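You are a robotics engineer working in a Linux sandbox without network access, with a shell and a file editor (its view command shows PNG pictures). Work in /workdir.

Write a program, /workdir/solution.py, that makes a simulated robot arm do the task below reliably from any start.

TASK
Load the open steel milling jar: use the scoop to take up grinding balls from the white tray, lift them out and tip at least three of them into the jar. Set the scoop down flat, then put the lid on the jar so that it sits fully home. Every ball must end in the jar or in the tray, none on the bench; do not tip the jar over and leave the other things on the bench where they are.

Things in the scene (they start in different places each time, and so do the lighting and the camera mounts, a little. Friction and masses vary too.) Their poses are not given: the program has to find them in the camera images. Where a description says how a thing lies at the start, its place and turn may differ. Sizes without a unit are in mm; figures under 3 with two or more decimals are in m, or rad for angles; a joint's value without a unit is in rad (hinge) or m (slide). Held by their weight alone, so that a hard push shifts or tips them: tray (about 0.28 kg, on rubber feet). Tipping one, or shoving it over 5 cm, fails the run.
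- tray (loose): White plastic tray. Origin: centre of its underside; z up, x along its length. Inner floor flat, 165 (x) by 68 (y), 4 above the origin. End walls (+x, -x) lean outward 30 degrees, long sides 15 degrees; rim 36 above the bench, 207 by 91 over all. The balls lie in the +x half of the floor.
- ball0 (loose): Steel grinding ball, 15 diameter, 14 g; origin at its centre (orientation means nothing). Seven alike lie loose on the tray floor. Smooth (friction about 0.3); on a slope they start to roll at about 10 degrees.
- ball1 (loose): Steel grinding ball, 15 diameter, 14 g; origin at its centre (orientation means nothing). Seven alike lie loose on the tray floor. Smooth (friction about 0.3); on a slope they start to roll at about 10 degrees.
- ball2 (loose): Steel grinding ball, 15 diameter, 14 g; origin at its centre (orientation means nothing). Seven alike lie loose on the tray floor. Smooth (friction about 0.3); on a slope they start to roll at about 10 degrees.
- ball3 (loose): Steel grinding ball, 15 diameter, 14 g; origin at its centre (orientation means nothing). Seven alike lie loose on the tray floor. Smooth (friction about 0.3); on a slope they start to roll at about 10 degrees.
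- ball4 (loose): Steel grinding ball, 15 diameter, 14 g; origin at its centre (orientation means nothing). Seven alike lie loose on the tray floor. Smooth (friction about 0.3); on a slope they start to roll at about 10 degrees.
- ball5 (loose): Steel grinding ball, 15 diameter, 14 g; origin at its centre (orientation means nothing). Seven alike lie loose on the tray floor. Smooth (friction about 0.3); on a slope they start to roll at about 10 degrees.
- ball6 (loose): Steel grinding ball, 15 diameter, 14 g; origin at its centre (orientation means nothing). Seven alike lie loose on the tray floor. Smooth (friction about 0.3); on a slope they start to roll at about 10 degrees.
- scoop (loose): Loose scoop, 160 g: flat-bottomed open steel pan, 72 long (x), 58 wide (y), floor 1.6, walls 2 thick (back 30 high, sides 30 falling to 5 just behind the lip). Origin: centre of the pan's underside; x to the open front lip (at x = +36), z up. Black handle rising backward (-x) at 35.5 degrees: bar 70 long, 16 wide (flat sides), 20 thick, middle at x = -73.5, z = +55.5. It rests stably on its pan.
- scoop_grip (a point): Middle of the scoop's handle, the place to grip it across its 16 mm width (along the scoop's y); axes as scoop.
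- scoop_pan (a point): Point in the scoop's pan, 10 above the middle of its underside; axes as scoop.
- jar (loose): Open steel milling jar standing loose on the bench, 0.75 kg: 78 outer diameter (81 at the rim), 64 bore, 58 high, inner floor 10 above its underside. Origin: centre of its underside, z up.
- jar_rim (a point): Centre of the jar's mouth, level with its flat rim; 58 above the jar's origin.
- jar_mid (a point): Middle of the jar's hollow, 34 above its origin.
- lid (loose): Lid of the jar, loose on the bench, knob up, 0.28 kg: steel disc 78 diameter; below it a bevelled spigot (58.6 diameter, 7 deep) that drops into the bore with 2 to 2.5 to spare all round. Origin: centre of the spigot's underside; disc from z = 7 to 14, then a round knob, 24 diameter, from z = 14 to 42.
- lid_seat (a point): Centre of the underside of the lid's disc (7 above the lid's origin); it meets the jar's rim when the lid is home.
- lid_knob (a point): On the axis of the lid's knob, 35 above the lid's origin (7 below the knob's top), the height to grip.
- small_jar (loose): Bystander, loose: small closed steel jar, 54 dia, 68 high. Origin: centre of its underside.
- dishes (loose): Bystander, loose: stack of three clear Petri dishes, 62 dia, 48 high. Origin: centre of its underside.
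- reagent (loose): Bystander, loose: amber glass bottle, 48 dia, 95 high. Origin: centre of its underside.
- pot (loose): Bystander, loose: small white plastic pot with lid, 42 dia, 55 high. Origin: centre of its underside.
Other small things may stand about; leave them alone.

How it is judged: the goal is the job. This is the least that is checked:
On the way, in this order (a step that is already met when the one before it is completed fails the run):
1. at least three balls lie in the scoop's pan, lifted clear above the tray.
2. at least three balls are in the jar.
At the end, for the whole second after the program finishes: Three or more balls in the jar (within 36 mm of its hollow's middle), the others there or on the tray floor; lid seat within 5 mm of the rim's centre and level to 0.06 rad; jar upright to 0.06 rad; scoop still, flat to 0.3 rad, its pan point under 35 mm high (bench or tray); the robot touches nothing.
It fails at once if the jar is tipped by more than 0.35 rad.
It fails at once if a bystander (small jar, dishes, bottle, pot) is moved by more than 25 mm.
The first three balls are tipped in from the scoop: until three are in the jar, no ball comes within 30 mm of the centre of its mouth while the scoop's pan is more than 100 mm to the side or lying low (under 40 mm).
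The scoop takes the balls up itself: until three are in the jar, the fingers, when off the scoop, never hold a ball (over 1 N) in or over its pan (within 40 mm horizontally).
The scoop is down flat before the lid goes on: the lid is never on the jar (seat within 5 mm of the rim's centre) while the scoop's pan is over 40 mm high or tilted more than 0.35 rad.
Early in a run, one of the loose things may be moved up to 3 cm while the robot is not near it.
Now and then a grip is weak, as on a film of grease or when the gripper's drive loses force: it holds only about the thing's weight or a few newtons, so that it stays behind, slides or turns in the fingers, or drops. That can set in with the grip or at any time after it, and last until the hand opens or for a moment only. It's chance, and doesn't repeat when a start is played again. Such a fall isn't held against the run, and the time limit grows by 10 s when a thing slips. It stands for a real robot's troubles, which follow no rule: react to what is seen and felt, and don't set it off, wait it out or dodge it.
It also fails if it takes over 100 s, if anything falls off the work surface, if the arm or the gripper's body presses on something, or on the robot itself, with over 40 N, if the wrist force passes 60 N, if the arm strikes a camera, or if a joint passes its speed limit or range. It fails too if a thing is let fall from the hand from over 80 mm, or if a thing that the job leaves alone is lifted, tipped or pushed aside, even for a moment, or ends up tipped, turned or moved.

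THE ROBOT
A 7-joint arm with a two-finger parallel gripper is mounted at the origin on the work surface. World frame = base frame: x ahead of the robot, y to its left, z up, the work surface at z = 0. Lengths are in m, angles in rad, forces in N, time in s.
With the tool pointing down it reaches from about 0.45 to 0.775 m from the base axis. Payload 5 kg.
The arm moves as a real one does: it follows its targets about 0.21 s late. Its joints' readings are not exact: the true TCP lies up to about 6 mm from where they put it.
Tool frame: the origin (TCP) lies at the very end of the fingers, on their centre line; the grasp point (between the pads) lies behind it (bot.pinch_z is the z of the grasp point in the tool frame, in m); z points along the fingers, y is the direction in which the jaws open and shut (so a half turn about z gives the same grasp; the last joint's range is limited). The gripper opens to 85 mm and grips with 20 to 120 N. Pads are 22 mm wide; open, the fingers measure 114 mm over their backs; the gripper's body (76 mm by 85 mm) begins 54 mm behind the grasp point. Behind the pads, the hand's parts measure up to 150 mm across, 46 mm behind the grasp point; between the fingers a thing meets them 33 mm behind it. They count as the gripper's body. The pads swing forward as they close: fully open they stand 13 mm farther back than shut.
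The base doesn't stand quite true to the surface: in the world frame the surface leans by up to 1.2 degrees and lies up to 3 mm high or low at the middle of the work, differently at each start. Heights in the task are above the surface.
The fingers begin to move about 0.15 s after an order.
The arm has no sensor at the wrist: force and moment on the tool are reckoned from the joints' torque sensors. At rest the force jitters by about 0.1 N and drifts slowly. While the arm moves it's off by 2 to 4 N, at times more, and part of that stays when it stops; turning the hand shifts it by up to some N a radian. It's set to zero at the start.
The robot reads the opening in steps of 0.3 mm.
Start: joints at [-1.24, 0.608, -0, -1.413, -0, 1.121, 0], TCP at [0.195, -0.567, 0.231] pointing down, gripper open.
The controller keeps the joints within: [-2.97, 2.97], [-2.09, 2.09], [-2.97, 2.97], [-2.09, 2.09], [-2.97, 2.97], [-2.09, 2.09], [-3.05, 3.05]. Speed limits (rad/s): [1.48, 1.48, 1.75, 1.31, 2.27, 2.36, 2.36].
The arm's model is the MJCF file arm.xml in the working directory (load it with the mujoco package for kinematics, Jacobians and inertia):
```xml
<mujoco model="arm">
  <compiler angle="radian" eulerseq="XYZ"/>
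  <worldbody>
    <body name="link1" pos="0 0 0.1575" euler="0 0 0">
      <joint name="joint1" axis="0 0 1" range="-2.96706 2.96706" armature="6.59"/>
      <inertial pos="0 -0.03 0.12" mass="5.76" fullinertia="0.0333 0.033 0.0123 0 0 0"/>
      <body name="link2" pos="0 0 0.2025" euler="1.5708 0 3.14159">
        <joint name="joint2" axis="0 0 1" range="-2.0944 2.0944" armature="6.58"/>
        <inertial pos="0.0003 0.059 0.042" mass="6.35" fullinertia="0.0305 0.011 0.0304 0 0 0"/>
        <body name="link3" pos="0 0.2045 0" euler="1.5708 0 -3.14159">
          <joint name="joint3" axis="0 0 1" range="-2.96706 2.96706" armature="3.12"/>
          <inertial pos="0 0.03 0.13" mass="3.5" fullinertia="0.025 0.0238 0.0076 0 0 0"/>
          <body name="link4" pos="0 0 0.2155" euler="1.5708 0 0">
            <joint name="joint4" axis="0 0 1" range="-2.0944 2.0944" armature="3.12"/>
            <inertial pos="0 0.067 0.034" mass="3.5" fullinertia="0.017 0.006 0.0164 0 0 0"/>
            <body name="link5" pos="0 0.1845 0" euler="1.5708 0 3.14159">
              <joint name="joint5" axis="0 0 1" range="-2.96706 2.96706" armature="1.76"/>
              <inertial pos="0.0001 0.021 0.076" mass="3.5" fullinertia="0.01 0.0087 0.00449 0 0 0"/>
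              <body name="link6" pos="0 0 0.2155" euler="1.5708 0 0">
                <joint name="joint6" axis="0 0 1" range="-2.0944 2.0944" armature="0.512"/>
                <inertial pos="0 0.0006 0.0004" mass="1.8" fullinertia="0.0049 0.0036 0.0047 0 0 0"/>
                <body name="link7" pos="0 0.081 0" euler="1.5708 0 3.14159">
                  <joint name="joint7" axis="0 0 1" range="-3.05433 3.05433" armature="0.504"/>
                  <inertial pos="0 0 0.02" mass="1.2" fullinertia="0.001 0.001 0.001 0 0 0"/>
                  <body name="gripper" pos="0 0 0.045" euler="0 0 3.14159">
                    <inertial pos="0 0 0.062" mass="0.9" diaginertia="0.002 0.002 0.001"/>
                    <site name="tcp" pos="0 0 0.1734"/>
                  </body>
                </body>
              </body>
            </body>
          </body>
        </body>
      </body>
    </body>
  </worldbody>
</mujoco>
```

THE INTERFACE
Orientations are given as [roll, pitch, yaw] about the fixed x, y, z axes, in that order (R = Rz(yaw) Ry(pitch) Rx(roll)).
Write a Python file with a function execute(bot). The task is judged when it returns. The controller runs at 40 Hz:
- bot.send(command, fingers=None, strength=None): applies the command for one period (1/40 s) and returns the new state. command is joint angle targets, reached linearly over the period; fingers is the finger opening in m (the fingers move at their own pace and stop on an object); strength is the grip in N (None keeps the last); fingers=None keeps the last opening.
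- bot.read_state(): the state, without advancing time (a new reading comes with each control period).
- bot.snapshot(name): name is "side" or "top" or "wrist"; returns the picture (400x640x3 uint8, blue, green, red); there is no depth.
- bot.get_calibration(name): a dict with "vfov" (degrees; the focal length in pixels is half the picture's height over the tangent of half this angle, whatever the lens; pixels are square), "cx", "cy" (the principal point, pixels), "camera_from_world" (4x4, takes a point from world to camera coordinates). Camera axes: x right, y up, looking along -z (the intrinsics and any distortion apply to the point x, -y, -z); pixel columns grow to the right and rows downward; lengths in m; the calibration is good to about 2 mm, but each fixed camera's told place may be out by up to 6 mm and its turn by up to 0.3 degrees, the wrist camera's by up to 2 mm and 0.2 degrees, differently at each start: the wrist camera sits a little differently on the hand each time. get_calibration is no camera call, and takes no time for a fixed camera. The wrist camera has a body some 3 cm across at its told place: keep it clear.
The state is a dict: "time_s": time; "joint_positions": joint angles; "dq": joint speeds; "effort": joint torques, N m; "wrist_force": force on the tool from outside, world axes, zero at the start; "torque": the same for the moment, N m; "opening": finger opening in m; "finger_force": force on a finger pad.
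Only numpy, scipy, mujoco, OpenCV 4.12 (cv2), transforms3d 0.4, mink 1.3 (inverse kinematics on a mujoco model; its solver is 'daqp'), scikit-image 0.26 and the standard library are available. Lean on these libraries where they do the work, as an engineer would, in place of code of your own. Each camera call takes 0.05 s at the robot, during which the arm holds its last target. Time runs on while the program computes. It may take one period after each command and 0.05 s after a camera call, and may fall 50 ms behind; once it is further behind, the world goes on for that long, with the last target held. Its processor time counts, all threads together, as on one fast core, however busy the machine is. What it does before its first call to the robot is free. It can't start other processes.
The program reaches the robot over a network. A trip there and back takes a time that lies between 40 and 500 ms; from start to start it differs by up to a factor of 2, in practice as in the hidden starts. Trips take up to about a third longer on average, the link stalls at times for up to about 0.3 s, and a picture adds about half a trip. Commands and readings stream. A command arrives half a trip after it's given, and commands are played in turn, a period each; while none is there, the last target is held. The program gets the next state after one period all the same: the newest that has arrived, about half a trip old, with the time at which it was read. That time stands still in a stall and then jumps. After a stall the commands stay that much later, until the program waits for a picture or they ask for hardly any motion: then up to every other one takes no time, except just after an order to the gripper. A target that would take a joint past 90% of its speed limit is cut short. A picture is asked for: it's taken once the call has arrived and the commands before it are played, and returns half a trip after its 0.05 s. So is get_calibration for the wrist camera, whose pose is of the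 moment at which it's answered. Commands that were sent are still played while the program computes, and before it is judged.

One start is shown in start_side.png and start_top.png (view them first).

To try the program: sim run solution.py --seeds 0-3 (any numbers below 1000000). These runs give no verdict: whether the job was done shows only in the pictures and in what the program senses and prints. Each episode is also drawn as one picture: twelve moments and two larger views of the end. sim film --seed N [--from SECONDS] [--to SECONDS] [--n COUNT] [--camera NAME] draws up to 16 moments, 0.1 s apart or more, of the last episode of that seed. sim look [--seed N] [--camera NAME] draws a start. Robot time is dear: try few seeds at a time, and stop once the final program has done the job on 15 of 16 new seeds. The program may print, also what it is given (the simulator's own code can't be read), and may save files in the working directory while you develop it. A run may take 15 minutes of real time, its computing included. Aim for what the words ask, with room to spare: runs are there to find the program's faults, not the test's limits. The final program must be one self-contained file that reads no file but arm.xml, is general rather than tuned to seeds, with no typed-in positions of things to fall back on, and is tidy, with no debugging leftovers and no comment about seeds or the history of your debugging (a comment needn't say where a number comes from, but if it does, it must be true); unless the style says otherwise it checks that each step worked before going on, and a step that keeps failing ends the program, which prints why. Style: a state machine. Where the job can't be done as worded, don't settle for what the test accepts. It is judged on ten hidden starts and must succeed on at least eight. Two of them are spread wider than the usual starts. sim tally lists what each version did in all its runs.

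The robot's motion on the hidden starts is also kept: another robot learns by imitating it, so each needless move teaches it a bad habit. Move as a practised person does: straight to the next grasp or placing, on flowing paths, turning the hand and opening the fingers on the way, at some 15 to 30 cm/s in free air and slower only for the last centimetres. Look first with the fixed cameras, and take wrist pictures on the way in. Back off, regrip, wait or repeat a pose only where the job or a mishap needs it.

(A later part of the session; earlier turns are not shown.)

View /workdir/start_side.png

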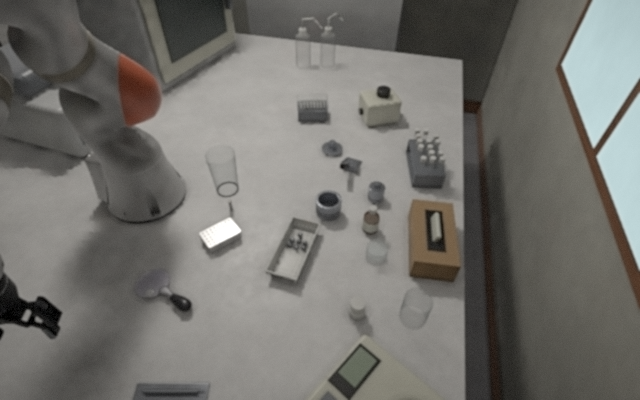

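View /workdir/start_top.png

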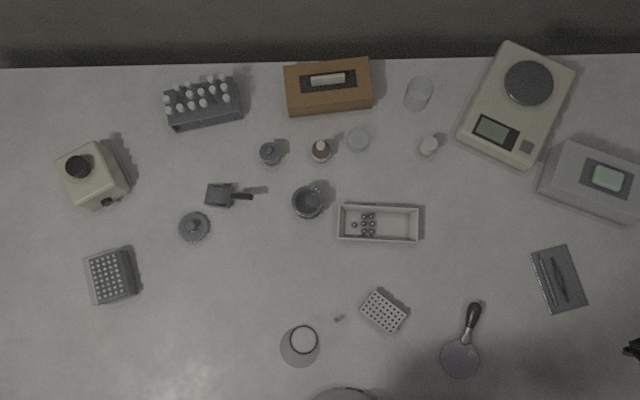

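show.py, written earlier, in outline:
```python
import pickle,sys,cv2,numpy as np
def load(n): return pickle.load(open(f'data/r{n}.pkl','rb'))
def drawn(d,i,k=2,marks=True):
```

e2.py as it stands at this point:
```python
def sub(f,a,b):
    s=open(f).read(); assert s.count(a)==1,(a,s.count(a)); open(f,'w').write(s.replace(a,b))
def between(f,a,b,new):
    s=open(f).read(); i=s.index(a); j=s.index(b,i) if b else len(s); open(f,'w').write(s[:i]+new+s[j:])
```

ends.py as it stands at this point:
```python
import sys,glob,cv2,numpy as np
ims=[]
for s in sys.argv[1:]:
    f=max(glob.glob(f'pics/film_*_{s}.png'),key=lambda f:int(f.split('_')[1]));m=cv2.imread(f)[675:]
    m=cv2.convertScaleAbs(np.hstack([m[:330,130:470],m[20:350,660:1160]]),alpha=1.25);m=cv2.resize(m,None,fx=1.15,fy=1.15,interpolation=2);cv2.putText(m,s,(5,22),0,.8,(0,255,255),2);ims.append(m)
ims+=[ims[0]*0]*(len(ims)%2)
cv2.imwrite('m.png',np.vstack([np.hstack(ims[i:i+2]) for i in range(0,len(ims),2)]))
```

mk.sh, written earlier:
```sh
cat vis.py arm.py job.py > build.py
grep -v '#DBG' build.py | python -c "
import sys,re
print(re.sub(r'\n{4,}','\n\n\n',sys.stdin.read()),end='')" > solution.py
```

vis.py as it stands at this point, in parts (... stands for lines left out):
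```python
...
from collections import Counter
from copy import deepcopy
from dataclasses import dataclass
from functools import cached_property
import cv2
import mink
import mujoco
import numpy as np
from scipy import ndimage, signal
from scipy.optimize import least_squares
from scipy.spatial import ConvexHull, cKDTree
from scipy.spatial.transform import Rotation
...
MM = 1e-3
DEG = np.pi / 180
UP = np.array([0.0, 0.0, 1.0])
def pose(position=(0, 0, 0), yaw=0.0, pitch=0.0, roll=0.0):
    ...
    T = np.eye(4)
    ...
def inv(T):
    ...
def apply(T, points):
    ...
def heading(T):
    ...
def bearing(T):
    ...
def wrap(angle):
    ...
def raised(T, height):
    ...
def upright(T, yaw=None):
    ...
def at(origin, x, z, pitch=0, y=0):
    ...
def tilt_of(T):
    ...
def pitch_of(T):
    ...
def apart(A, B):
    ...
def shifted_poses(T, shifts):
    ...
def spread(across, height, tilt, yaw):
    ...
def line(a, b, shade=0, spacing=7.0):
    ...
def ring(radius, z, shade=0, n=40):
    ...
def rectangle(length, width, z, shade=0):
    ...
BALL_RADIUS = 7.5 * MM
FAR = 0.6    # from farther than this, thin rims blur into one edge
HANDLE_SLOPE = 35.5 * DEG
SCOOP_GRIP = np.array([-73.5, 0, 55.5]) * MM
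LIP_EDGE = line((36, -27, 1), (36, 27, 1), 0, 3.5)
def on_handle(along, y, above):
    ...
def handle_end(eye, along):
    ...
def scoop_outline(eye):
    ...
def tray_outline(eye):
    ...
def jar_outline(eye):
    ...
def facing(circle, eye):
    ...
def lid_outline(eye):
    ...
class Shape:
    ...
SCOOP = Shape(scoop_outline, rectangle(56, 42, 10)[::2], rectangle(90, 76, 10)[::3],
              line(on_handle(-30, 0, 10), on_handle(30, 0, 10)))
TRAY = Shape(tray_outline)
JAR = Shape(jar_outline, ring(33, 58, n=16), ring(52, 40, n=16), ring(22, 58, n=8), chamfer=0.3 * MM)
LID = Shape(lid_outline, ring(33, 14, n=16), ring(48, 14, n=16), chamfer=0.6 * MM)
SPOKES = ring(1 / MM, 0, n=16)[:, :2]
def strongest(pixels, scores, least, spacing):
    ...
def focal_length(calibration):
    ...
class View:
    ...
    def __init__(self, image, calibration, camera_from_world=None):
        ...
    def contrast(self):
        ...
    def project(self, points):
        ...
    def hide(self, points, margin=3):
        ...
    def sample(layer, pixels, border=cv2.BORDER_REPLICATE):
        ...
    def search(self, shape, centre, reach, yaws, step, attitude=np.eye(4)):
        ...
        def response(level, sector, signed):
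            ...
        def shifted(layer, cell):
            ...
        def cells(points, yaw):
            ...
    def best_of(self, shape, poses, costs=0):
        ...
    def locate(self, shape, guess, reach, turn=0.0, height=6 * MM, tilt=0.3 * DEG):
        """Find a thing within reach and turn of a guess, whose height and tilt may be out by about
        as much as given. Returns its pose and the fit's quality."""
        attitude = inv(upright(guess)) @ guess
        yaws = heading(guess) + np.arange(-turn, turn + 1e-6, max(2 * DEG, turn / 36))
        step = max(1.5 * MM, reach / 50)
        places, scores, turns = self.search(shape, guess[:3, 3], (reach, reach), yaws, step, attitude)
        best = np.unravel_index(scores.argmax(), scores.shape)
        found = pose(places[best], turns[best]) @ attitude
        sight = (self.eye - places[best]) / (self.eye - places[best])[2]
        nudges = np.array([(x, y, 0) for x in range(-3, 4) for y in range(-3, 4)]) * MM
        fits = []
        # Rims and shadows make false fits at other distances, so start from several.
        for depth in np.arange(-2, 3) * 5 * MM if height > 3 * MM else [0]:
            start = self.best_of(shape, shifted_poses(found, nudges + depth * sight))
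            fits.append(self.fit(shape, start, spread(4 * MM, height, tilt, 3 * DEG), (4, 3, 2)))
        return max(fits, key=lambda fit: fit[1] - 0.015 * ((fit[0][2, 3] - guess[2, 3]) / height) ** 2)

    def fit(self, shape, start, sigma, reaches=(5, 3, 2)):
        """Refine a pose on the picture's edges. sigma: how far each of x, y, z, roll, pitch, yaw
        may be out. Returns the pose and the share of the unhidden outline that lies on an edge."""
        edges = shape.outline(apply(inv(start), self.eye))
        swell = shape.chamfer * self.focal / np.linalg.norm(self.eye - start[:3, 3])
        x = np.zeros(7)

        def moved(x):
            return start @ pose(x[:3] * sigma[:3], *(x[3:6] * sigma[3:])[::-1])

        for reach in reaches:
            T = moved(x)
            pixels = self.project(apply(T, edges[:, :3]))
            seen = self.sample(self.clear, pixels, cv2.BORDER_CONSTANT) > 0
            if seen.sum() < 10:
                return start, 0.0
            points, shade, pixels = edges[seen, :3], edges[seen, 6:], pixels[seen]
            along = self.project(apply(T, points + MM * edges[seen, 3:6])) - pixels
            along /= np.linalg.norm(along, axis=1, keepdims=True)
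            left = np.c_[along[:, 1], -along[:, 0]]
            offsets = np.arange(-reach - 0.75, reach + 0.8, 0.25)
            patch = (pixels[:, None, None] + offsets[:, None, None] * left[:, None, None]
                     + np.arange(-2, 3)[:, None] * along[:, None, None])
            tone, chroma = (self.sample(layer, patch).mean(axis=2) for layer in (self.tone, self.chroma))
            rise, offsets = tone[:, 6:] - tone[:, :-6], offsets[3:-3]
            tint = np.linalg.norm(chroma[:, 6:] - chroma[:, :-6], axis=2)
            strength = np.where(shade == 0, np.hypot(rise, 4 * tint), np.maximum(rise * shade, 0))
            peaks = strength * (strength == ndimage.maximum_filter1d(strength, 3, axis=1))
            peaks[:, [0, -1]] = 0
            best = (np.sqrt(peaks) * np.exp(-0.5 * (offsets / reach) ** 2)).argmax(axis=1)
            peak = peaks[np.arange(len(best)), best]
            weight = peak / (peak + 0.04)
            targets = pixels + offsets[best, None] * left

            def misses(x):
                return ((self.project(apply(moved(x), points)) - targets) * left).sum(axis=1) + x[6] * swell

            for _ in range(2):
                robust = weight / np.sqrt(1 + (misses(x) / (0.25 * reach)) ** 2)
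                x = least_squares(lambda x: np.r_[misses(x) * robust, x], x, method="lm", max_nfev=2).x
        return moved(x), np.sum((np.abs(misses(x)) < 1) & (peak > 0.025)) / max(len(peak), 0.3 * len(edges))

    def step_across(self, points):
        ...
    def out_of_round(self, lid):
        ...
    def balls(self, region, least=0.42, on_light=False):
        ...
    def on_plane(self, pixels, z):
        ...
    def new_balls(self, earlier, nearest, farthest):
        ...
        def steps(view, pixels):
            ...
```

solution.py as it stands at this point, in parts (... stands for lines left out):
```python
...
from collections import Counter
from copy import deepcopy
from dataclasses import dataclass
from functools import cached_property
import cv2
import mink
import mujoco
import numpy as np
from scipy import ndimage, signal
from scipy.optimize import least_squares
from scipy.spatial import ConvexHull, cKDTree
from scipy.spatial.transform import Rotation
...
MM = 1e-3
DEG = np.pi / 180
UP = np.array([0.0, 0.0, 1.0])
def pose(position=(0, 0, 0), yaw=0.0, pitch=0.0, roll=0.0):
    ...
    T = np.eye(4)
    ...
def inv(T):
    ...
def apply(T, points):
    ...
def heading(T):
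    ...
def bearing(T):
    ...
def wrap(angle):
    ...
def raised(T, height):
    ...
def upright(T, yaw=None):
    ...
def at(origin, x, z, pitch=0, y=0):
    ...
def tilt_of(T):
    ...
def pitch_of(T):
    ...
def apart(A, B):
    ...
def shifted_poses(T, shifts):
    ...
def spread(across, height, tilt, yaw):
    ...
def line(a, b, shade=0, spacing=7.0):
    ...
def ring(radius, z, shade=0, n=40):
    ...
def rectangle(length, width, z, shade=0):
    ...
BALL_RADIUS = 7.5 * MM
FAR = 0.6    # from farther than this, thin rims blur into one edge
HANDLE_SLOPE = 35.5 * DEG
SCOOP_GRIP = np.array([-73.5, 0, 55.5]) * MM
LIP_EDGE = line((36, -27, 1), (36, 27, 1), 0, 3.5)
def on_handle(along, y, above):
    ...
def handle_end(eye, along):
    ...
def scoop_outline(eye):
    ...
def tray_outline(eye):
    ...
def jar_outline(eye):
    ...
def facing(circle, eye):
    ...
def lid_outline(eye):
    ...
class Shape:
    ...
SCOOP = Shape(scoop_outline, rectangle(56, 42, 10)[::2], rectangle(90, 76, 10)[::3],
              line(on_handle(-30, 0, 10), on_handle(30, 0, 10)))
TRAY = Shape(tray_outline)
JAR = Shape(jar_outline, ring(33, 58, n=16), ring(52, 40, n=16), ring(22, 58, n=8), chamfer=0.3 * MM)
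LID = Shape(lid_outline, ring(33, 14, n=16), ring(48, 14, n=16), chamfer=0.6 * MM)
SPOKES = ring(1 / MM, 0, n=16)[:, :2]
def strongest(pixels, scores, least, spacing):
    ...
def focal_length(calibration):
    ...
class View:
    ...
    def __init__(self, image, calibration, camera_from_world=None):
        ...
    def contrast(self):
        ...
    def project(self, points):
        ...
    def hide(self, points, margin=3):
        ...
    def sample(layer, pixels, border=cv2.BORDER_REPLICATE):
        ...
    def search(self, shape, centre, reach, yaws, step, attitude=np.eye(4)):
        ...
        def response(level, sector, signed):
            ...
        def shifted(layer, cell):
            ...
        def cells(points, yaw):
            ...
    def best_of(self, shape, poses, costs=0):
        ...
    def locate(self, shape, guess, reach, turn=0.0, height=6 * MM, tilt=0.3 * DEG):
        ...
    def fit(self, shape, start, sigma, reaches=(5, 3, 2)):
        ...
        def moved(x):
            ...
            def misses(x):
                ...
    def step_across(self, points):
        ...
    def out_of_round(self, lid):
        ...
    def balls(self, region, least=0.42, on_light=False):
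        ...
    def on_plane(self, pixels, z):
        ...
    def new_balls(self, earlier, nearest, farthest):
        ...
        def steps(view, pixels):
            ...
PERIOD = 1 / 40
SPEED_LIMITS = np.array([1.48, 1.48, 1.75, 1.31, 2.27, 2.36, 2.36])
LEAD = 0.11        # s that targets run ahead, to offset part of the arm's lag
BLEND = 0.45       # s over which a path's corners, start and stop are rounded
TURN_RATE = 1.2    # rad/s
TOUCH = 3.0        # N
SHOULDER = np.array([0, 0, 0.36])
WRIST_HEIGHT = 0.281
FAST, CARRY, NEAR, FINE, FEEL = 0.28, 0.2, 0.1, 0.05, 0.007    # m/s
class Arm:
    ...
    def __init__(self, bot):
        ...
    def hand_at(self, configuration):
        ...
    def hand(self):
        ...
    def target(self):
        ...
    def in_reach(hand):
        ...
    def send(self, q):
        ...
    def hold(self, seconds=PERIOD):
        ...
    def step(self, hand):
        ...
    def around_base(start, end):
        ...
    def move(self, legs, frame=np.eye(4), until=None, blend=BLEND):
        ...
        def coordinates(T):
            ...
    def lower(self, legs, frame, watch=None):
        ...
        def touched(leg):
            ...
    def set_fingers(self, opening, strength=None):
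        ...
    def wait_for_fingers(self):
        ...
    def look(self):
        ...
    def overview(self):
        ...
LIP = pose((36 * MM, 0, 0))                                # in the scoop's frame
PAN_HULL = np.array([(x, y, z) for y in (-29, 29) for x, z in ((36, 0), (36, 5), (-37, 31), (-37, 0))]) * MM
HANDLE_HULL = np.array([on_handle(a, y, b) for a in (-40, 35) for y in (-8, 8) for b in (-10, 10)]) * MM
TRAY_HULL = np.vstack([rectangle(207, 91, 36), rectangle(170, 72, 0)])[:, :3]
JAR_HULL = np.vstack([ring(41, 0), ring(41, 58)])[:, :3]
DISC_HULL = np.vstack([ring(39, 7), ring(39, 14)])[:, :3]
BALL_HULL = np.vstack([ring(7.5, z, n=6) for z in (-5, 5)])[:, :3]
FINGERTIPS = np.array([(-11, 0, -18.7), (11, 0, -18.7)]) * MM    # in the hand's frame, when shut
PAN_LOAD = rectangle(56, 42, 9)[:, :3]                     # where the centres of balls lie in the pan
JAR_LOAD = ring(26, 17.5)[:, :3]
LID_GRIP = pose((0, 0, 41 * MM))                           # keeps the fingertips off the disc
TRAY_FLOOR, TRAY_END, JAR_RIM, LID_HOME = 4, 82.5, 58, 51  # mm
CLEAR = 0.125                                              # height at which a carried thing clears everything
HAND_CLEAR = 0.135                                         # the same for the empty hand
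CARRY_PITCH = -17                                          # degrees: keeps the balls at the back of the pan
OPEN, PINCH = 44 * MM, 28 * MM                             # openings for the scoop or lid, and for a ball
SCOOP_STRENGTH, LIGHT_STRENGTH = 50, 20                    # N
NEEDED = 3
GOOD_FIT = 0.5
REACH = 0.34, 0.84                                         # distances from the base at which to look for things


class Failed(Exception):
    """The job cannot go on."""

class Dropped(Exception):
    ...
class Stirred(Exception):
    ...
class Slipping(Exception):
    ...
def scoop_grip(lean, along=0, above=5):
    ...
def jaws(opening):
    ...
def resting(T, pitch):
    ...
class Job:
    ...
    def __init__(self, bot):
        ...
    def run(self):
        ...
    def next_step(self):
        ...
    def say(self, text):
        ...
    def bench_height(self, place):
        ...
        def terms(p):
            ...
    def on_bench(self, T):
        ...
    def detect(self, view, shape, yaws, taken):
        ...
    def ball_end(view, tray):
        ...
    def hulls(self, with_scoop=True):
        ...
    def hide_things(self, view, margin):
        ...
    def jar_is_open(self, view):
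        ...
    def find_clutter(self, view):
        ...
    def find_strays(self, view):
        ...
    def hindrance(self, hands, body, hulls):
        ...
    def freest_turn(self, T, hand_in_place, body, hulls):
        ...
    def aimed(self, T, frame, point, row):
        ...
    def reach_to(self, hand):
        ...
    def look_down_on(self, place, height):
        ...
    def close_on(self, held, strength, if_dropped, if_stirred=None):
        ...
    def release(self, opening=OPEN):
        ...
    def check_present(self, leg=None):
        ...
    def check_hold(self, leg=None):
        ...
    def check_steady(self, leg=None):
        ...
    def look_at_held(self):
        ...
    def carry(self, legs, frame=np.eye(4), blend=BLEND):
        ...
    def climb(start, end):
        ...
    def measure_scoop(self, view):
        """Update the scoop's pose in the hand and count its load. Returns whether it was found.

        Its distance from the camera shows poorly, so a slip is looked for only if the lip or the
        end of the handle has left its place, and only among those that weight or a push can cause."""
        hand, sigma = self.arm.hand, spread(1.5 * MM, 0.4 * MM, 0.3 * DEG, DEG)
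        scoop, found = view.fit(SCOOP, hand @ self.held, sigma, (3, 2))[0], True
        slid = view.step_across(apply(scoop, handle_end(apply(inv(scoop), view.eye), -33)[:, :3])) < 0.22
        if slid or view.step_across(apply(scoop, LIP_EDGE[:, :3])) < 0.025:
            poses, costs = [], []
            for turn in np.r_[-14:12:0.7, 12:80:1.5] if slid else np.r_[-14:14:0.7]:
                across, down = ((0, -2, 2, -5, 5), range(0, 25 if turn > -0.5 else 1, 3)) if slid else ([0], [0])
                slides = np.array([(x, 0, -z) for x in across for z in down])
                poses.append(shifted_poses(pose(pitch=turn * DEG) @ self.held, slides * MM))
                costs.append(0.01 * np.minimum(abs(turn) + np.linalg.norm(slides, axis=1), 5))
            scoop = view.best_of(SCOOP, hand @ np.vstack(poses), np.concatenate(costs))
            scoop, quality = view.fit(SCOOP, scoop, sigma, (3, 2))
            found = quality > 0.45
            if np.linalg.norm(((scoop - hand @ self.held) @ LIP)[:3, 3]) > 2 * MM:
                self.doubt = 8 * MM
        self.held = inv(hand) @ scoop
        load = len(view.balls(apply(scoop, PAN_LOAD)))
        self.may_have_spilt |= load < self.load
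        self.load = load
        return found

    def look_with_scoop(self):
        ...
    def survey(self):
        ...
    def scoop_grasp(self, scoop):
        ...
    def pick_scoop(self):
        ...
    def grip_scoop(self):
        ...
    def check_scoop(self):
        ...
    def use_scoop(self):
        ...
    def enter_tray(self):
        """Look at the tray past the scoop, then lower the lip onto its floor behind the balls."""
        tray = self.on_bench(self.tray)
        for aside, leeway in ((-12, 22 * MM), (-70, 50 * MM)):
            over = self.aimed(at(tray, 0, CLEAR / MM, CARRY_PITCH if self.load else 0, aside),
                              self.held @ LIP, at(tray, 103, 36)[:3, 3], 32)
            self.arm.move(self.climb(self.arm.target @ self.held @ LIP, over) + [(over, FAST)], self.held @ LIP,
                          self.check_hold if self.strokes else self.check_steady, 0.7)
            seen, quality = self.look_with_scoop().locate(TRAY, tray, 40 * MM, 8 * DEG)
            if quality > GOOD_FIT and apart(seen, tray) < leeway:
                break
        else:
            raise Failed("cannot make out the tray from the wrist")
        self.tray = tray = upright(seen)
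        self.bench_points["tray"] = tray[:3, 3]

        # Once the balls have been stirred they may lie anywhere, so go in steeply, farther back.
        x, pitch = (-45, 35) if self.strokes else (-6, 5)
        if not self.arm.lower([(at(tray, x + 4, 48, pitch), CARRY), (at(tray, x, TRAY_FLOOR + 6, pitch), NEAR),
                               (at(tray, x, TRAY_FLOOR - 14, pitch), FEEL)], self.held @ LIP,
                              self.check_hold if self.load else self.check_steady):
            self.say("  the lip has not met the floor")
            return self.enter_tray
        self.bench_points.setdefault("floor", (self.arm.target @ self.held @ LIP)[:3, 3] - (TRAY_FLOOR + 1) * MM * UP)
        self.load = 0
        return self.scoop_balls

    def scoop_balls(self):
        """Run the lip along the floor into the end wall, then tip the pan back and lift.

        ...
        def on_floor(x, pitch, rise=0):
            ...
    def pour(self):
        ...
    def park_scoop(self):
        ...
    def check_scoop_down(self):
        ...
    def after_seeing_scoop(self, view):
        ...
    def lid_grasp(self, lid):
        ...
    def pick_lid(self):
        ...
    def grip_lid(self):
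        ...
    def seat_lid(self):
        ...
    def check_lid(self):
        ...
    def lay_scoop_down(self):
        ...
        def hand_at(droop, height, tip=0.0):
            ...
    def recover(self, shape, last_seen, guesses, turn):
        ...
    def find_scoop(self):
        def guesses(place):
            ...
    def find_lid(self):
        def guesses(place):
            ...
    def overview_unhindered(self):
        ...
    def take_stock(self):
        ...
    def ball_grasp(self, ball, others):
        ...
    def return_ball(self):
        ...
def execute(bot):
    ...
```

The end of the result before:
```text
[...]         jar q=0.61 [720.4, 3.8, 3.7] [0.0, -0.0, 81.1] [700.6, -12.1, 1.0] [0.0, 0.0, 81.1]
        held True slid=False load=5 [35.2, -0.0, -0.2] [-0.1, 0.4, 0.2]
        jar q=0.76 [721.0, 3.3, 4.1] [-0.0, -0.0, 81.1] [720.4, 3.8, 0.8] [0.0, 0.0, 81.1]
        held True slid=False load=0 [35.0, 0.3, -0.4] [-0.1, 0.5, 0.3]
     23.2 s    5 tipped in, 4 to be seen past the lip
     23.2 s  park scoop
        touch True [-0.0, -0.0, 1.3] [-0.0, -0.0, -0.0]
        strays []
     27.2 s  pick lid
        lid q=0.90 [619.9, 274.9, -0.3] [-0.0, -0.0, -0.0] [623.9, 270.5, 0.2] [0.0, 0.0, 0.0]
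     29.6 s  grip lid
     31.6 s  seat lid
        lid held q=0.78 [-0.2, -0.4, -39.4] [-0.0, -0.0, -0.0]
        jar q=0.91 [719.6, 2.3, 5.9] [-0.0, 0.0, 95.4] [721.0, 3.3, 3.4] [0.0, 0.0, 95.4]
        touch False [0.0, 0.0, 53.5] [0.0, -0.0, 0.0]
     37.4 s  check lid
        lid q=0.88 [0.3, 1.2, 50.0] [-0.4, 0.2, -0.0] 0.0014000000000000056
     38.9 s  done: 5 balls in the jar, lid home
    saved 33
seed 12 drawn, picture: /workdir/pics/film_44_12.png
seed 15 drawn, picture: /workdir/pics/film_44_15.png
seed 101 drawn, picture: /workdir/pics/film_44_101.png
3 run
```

```bash
cd /workdir && python - <<'EOF'
from show import *
d=load(34);I=sorted({x[0] for x in d['notes'] if x[1]=='TRAY' and d['pics'][x[0]][0]=='wrist'});print(I)
ims=[]
for i in I[:3]:
    X=[x for x in d['notes'] if x[0]==i and x[1]=='TRAY'];e=dict(d,notes=[max(X,key=lambda x:x[4])]);ims.append(drawn(e,i,3)[:1000,600:1250])
cv2.imwrite('m.png',sheet(ims,3))
EOF
```

View /workdir/m.png

```text
[3, 9, 10, 11, 12]
```

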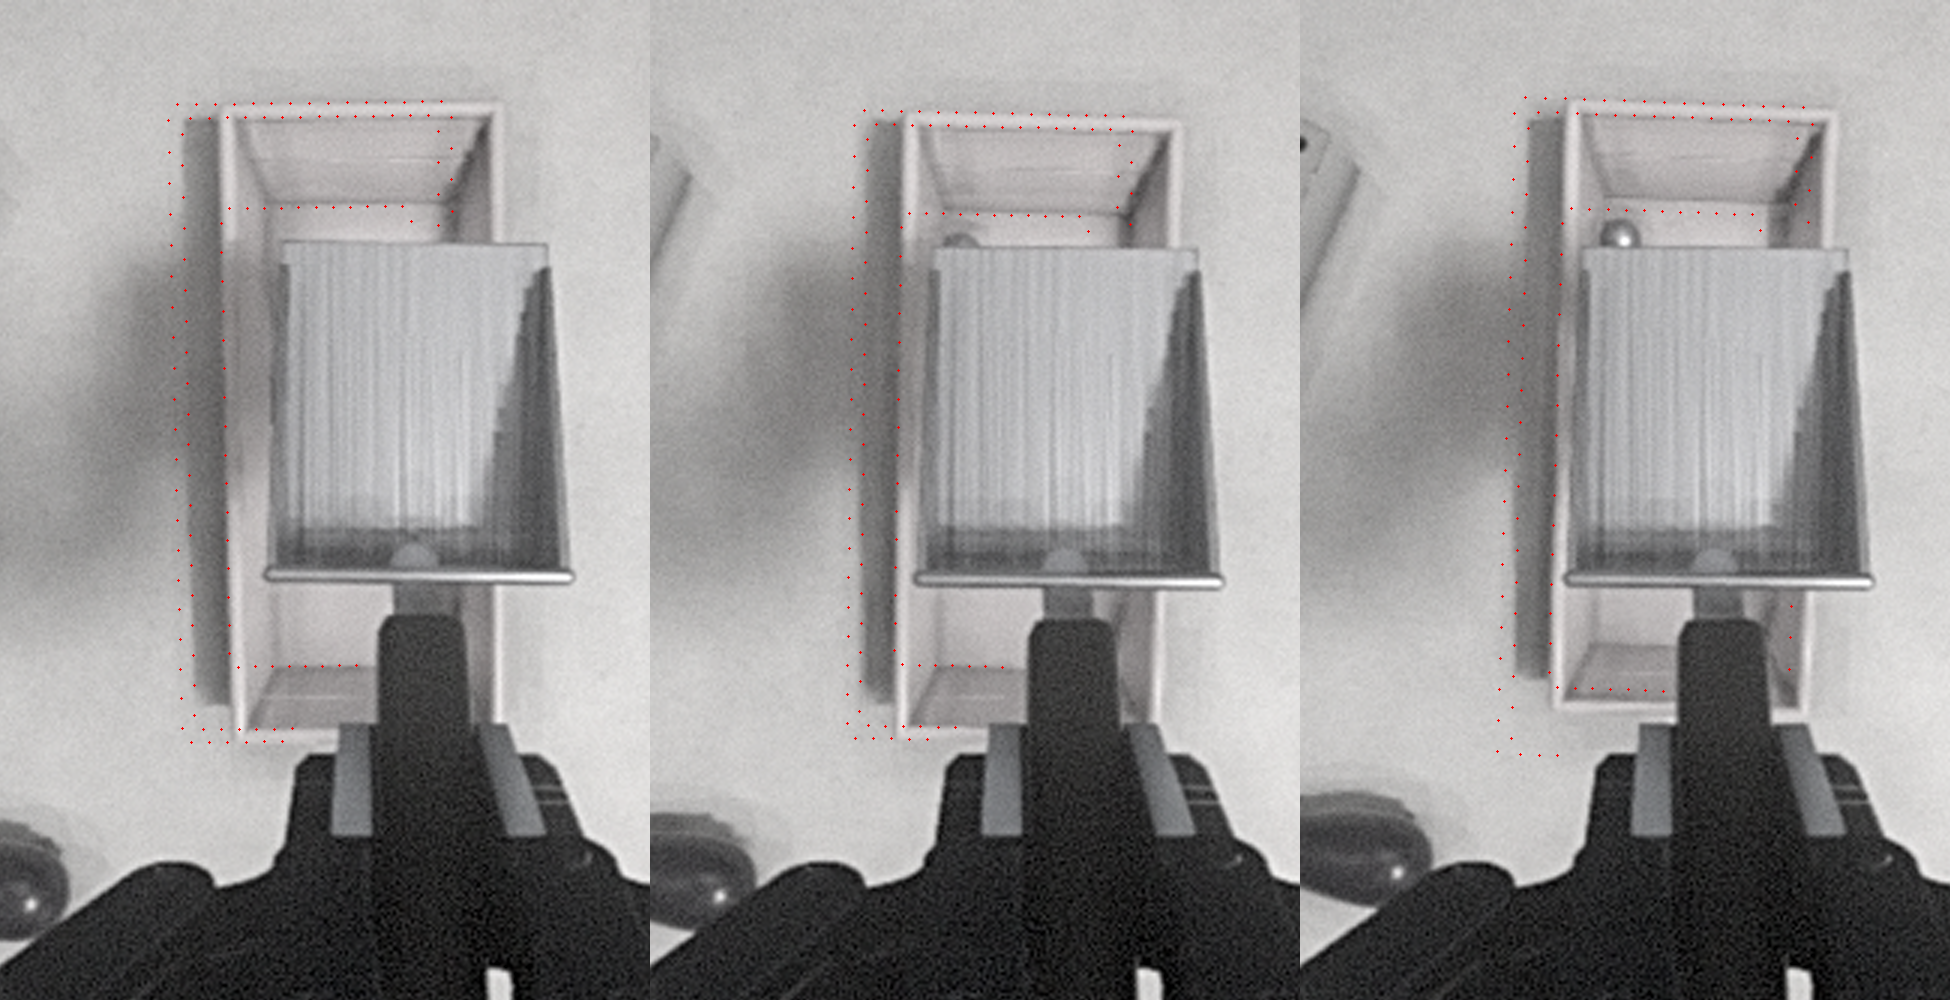

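```bash
cd /workdir && python - <<'EOF'
from e2 import *
between('vis.py','''        best = np.unravel_index(scores.argmax(), scores.shape)
        found = pose(places[best], turns[best]) @ attitude''','    def fit(self','''        nudges = np.array([(x, y, 0) for x in range(-3, 4) for y in range(-3, 4)]) * MM
        # Rims and shadows make false fits nearby and at other distances, so start from several.
        fits = []
        for _ in range(4):
            best = np.unravel_index(scores.argmax(), scores.shape)
            sight = (self.eye - places[best]) / (self.eye - places[best])[2]
            for depth in np.arange(-2, 3) * 5 * MM if height > 3 * MM else [0]:
                starts = shifted_poses(pose(places[best], turns[best]) @ attitude, nudges + depth * sight)
                fits.append(self.fit(shape, self.best_of(shape, starts), spread(4 * MM, height, tilt, 3 * DEG), (4, 3, 2)))
            found = max(fits, key=lambda fit: fit[1] - 0.015 * ((fit[0][2, 3] - guess[2, 3]) / height) ** 2)
            first, scores = scores[best], np.where(np.linalg.norm(places - places[best], axis=2) < 7 * MM, -1, scores)
            if found[1] > 0.78 or scores.max() < 0.7 * first:
                break
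        return found

''')
sub('vis.py','''                fits.append(self.fit(shape, self.best_of(shape, starts), spread(4 * MM, height, tilt, 3 * DEG), (4, 3, 2)))
''','''                fits.append(self.fit(shape, self.best_of(shape, starts), sigma, (4, 3, 2)))
''')
sub('vis.py','''        # Rims and shadows make''','''        sigma = spread(4 * MM, height, tilt, 3 * DEG)
        # Rims and shadows make''')
sub('vis.py','''            first, scores = scores[best], np.where(np.linalg.norm(places - places[best], axis=2) < 7 * MM, -1, scores)
            if found[1] > 0.78 or scores.max() < 0.7 * first:''','''            score = scores[best]
            scores[np.linalg.norm(places - places[best], axis=2) < 7 * MM] = -1
            if found[1] > 0.78 or scores.max() < 0.7 * score:''')
EOF
bash mk.sh; cat > t_tr.py <<'EOF'
from show import *
from multiprocessing import Pool
import time
def job(n):
    d=load(n);r=np.random.default_rng(n);out=[]
    for name,S,reach,turn,kw,sz in(('TRAY',TRAY,.04,8*DEG,{},.005),('JAR',JAR,.045,0,dict(height=3*MM),.002),('LID',LID,.045,0,dict(height=2*MM),.002),('SCOOP',SCOOP,.045,20*DEG,{},.004)):
        I=sorted({x[0] for x in d['notes'] if x[1]==name and d['pics'][x[0]][0]=='wrist'})
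        for i in (I[:3] if n==34 and name=='TRAY' else I[:1]):
            x=max((x for x in d['notes'] if x[0]==i and x[1]==name),key=lambda x:x[4]);ref=x[3]
            if n==34 and name=='TRAY': ref=pose((.4672,-.2033,-.0065),77.6*DEG)
            if n in(17,18) and name=='TRAY': ref=raised(ref,.005)
            if n==31 and name in('JAR','SCOOP'): continue
            v=View(d['pics'][i][1],d['cal']['wrist'][0],x[5]);v.clear=np.unpackbits(x[6]).reshape(400,640)
            for k in range(5):
                g=pose(ref[:3,3]+r.normal(0,1,3)*(.008,.008,sz),heading(ref)+r.normal(0,.015));t=time.process_time()
                T,q=v.locate(S,g,reach,turn,**kw);out.append((name,n,i,apart(T,ref)*1e3,(T[2,3]-ref[2,3])*1e3,q,time.process_time()-t))
    return out
if __name__=='__main__':
    R=sum(Pool(4).map(job,range(3,35)),[])
    for name in('TRAY','JAR','LID','SCOOP'):
        r=[x for x in R if x[0]==name];print(name,len(r),'q',np.percentile([x[5] for x in r],[0,5,50]).round(2),'t',np.percentile([x[6] for x in r],[50,95]).round(2),[(x[1],x[2],round(x[3]),round(x[4]),round(x[5],2)) for x in r if x[3]>4 or abs(x[4])>6])
EOF
OMP_NUM_THREADS=1 python t_tr.py | sed 's/np.float64//g'
```

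```text
TRAY 170 q [0.7  0.82 0.9 ] t [0.14 0.21] [(3, 4, 3, -7, (0.88)), (21, 5, 6, -11, (0.76)), (21, 5, 6, -12, (0.78)), (34, 9, 8, -1, (0.91)), (34, 9, 8, 0, (0.91)), (34, 9, 8, 0, (0.91)), (34, 9, 8, -1, (0.91)), (34, 9, 8, 0, (0.91)), (34, 10, 11, 0, (0.97)), (34, 10, 11, 0, (0.95)), (34, 10, 11, 0, (0.97)), (34, 10, 11, 0, (0.96)), (34, 10, 11, 0, (0.97))]
JAR 155 q [0.   0.   0.82] t [0.03 0.09] [(18, 9, 35, -1, (0.65)), (18, 9, 36, 0, (0.62)), (18, 9, 35, 0, (0.65)), (18, 9, 30, 2, (0.62)), (18, 9, 30, 2, (0.66)), (21, 4, 34, -1, (0.04)), (21, 4, 8, 1, 0.0), (21, 4, 10, 1, 0.0), (22, 8, 75, 2, 0.0), (22, 8, 76, 4, 0.0), (22, 8, 78, 4, 0.0), (22, 8, 57, -5, 0.0), (22, 8, 75, -1, 0.0), (26, 4, 72, -2, 0.0), (26, 4, 61, -2, 0.0), (26, 4, 57, 4, 0.0), (26, 4, 75, -2, 0.0), (26, 4, 54, 6, 0.0), (29, 13, 5, 5, (0.73)), (32, 5, 4, 5, (0.87))]
LID 155 q [0.75 0.78 0.86] t [0.03 0.04] [(18, 21, 2, 6, (0.75))]
SCOOP 155 q [0.8  0.83 0.94] t [0.2  0.22] [(4, 1, 1, -17, (0.87)), (25, 1, 1, -9, (0.97)), (25, 1, 1, -8, (0.98))]
```

```bash
cd /workdir && python - <<'EOF'
from e2 import *
sub('vis.py','found[1] > 0.78','found[1] > 0.8')
sub('job.py','if quality > GOOD_FIT and apart(seen, tray) < leeway:','if quality > 0.68 and apart(seen, tray) < leeway:')
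between('job.py','        if not self.arm.lower([(at(tray, x + 4','        self.load = 0\n        return self.scoop_balls','''        touched = self.arm.lower([(at(tray, x + 4, 48, pitch), CARRY), (at(tray, x, TRAY_FLOOR + 6, pitch), NEAR),
                                  (at(tray, x, TRAY_FLOOR - 14, pitch), FEEL)], self.held @ LIP,
                                 self.check_hold if self.load else self.check_steady)
        floor = (self.arm.target @ self.held @ LIP)[:3, 3]
        print("    touch", *fmt(inv(tray) @ self.arm.target @ self.held @ LIP))  #DBG
''')
sub('job.py','''        self.load = 0
        return self.scoop_balls''','''        self.load = 0
        if not touched or floor[2] - tray[2, 3] > (TRAY_FLOOR + 17) * MM:
            self.say("  the lip has not met the floor")
            return self.enter_tray
        self.bench_points.setdefault("floor", floor - (TRAY_FLOOR + 1) * MM * UP)
        return self.scoop_balls''')
sub('job.py','load = len(view.balls(apply(scoop, PAN_LOAD)))\n        self.may','load = min(len(view.balls(apply(scoop, PAN_LOAD))), BALLS)\n        self.may')
sub('job.py','NEEDED = 3\n','BALLS, NEEDED = 7, 3\n')
EOF
bash mk.sh; awk 'length>120{print FNR": "length}' solution.py; md5sum solution.py; sim run solution.py --seeds 200-203 | grep -v "s  \(survey\|pick\|grip\|enter\|scoop balls\|pour\|park\|seat\|check lid\)\|printed"; python ends.py 200 201 202 203
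```

View /workdir/m.png

```text
e389f60e5697ac928df501707e6ad58e  solution.py
seed 200: ran (37.35 s, 1.33 s of it while the program computed)
  peaks (forces smoothed over 0.04 s; joint_speed as a share of its limit): {'wrist_N': 17.47, 'joint_speed': 0.61}
     16.5 s    6 balls in the pan
     21.6 s    6 tipped in, 4 to be seen past the lip
     35.9 s  done: 6 balls in the jar, lid home
seed 201: ran (37.41 s, 1.37 s of it while the program computed)
  peaks (forces smoothed over 0.04 s; joint_speed as a share of its limit): {'wrist_N': 14.86, 'joint_speed': 0.47}
     16.8 s    5 balls in the pan
     22.0 s    5 tipped in, 5 to be seen past the lip
     35.9 s  done: 5 balls in the jar, lid home
seed 202: ran (42.23 s, 1.48 s of it while the program computed)
  peaks (forces smoothed over 0.04 s; joint_speed as a share of its limit): {'wrist_N': 31.57, 'joint_speed': 0.63}
     17.0 s    5 balls in the pan
     22.2 s    5 tipped in, 4 to be seen past the lip
     30.9 s    it has slipped out of the fingers
     30.9 s  find lid
     40.9 s  done: 5 balls in the jar, lid home
seed 203: ran (38.04 s, 1.45 s of it while the program computed)
  peaks (forces smoothed over 0.04 s; joint_speed as a share of its limit): {'wrist_N': 26.62, 'joint_speed': 0.66}
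     17.2 s    6 balls in the pan
     22.5 s    6 tipped in, 4 to be seen past the lip
     36.6 s  done: 6 balls in the jar, lid home
seed 200 drawn, picture: /workdir/pics/film_48_200.png
seed 201 drawn, picture: /workdir/pics/film_48_201.png
seed 202 drawn, picture: /workdir/pics/film_48_202.png
seed 203 drawn, picture: /workdir/pics/film_48_203.png
4 run
```

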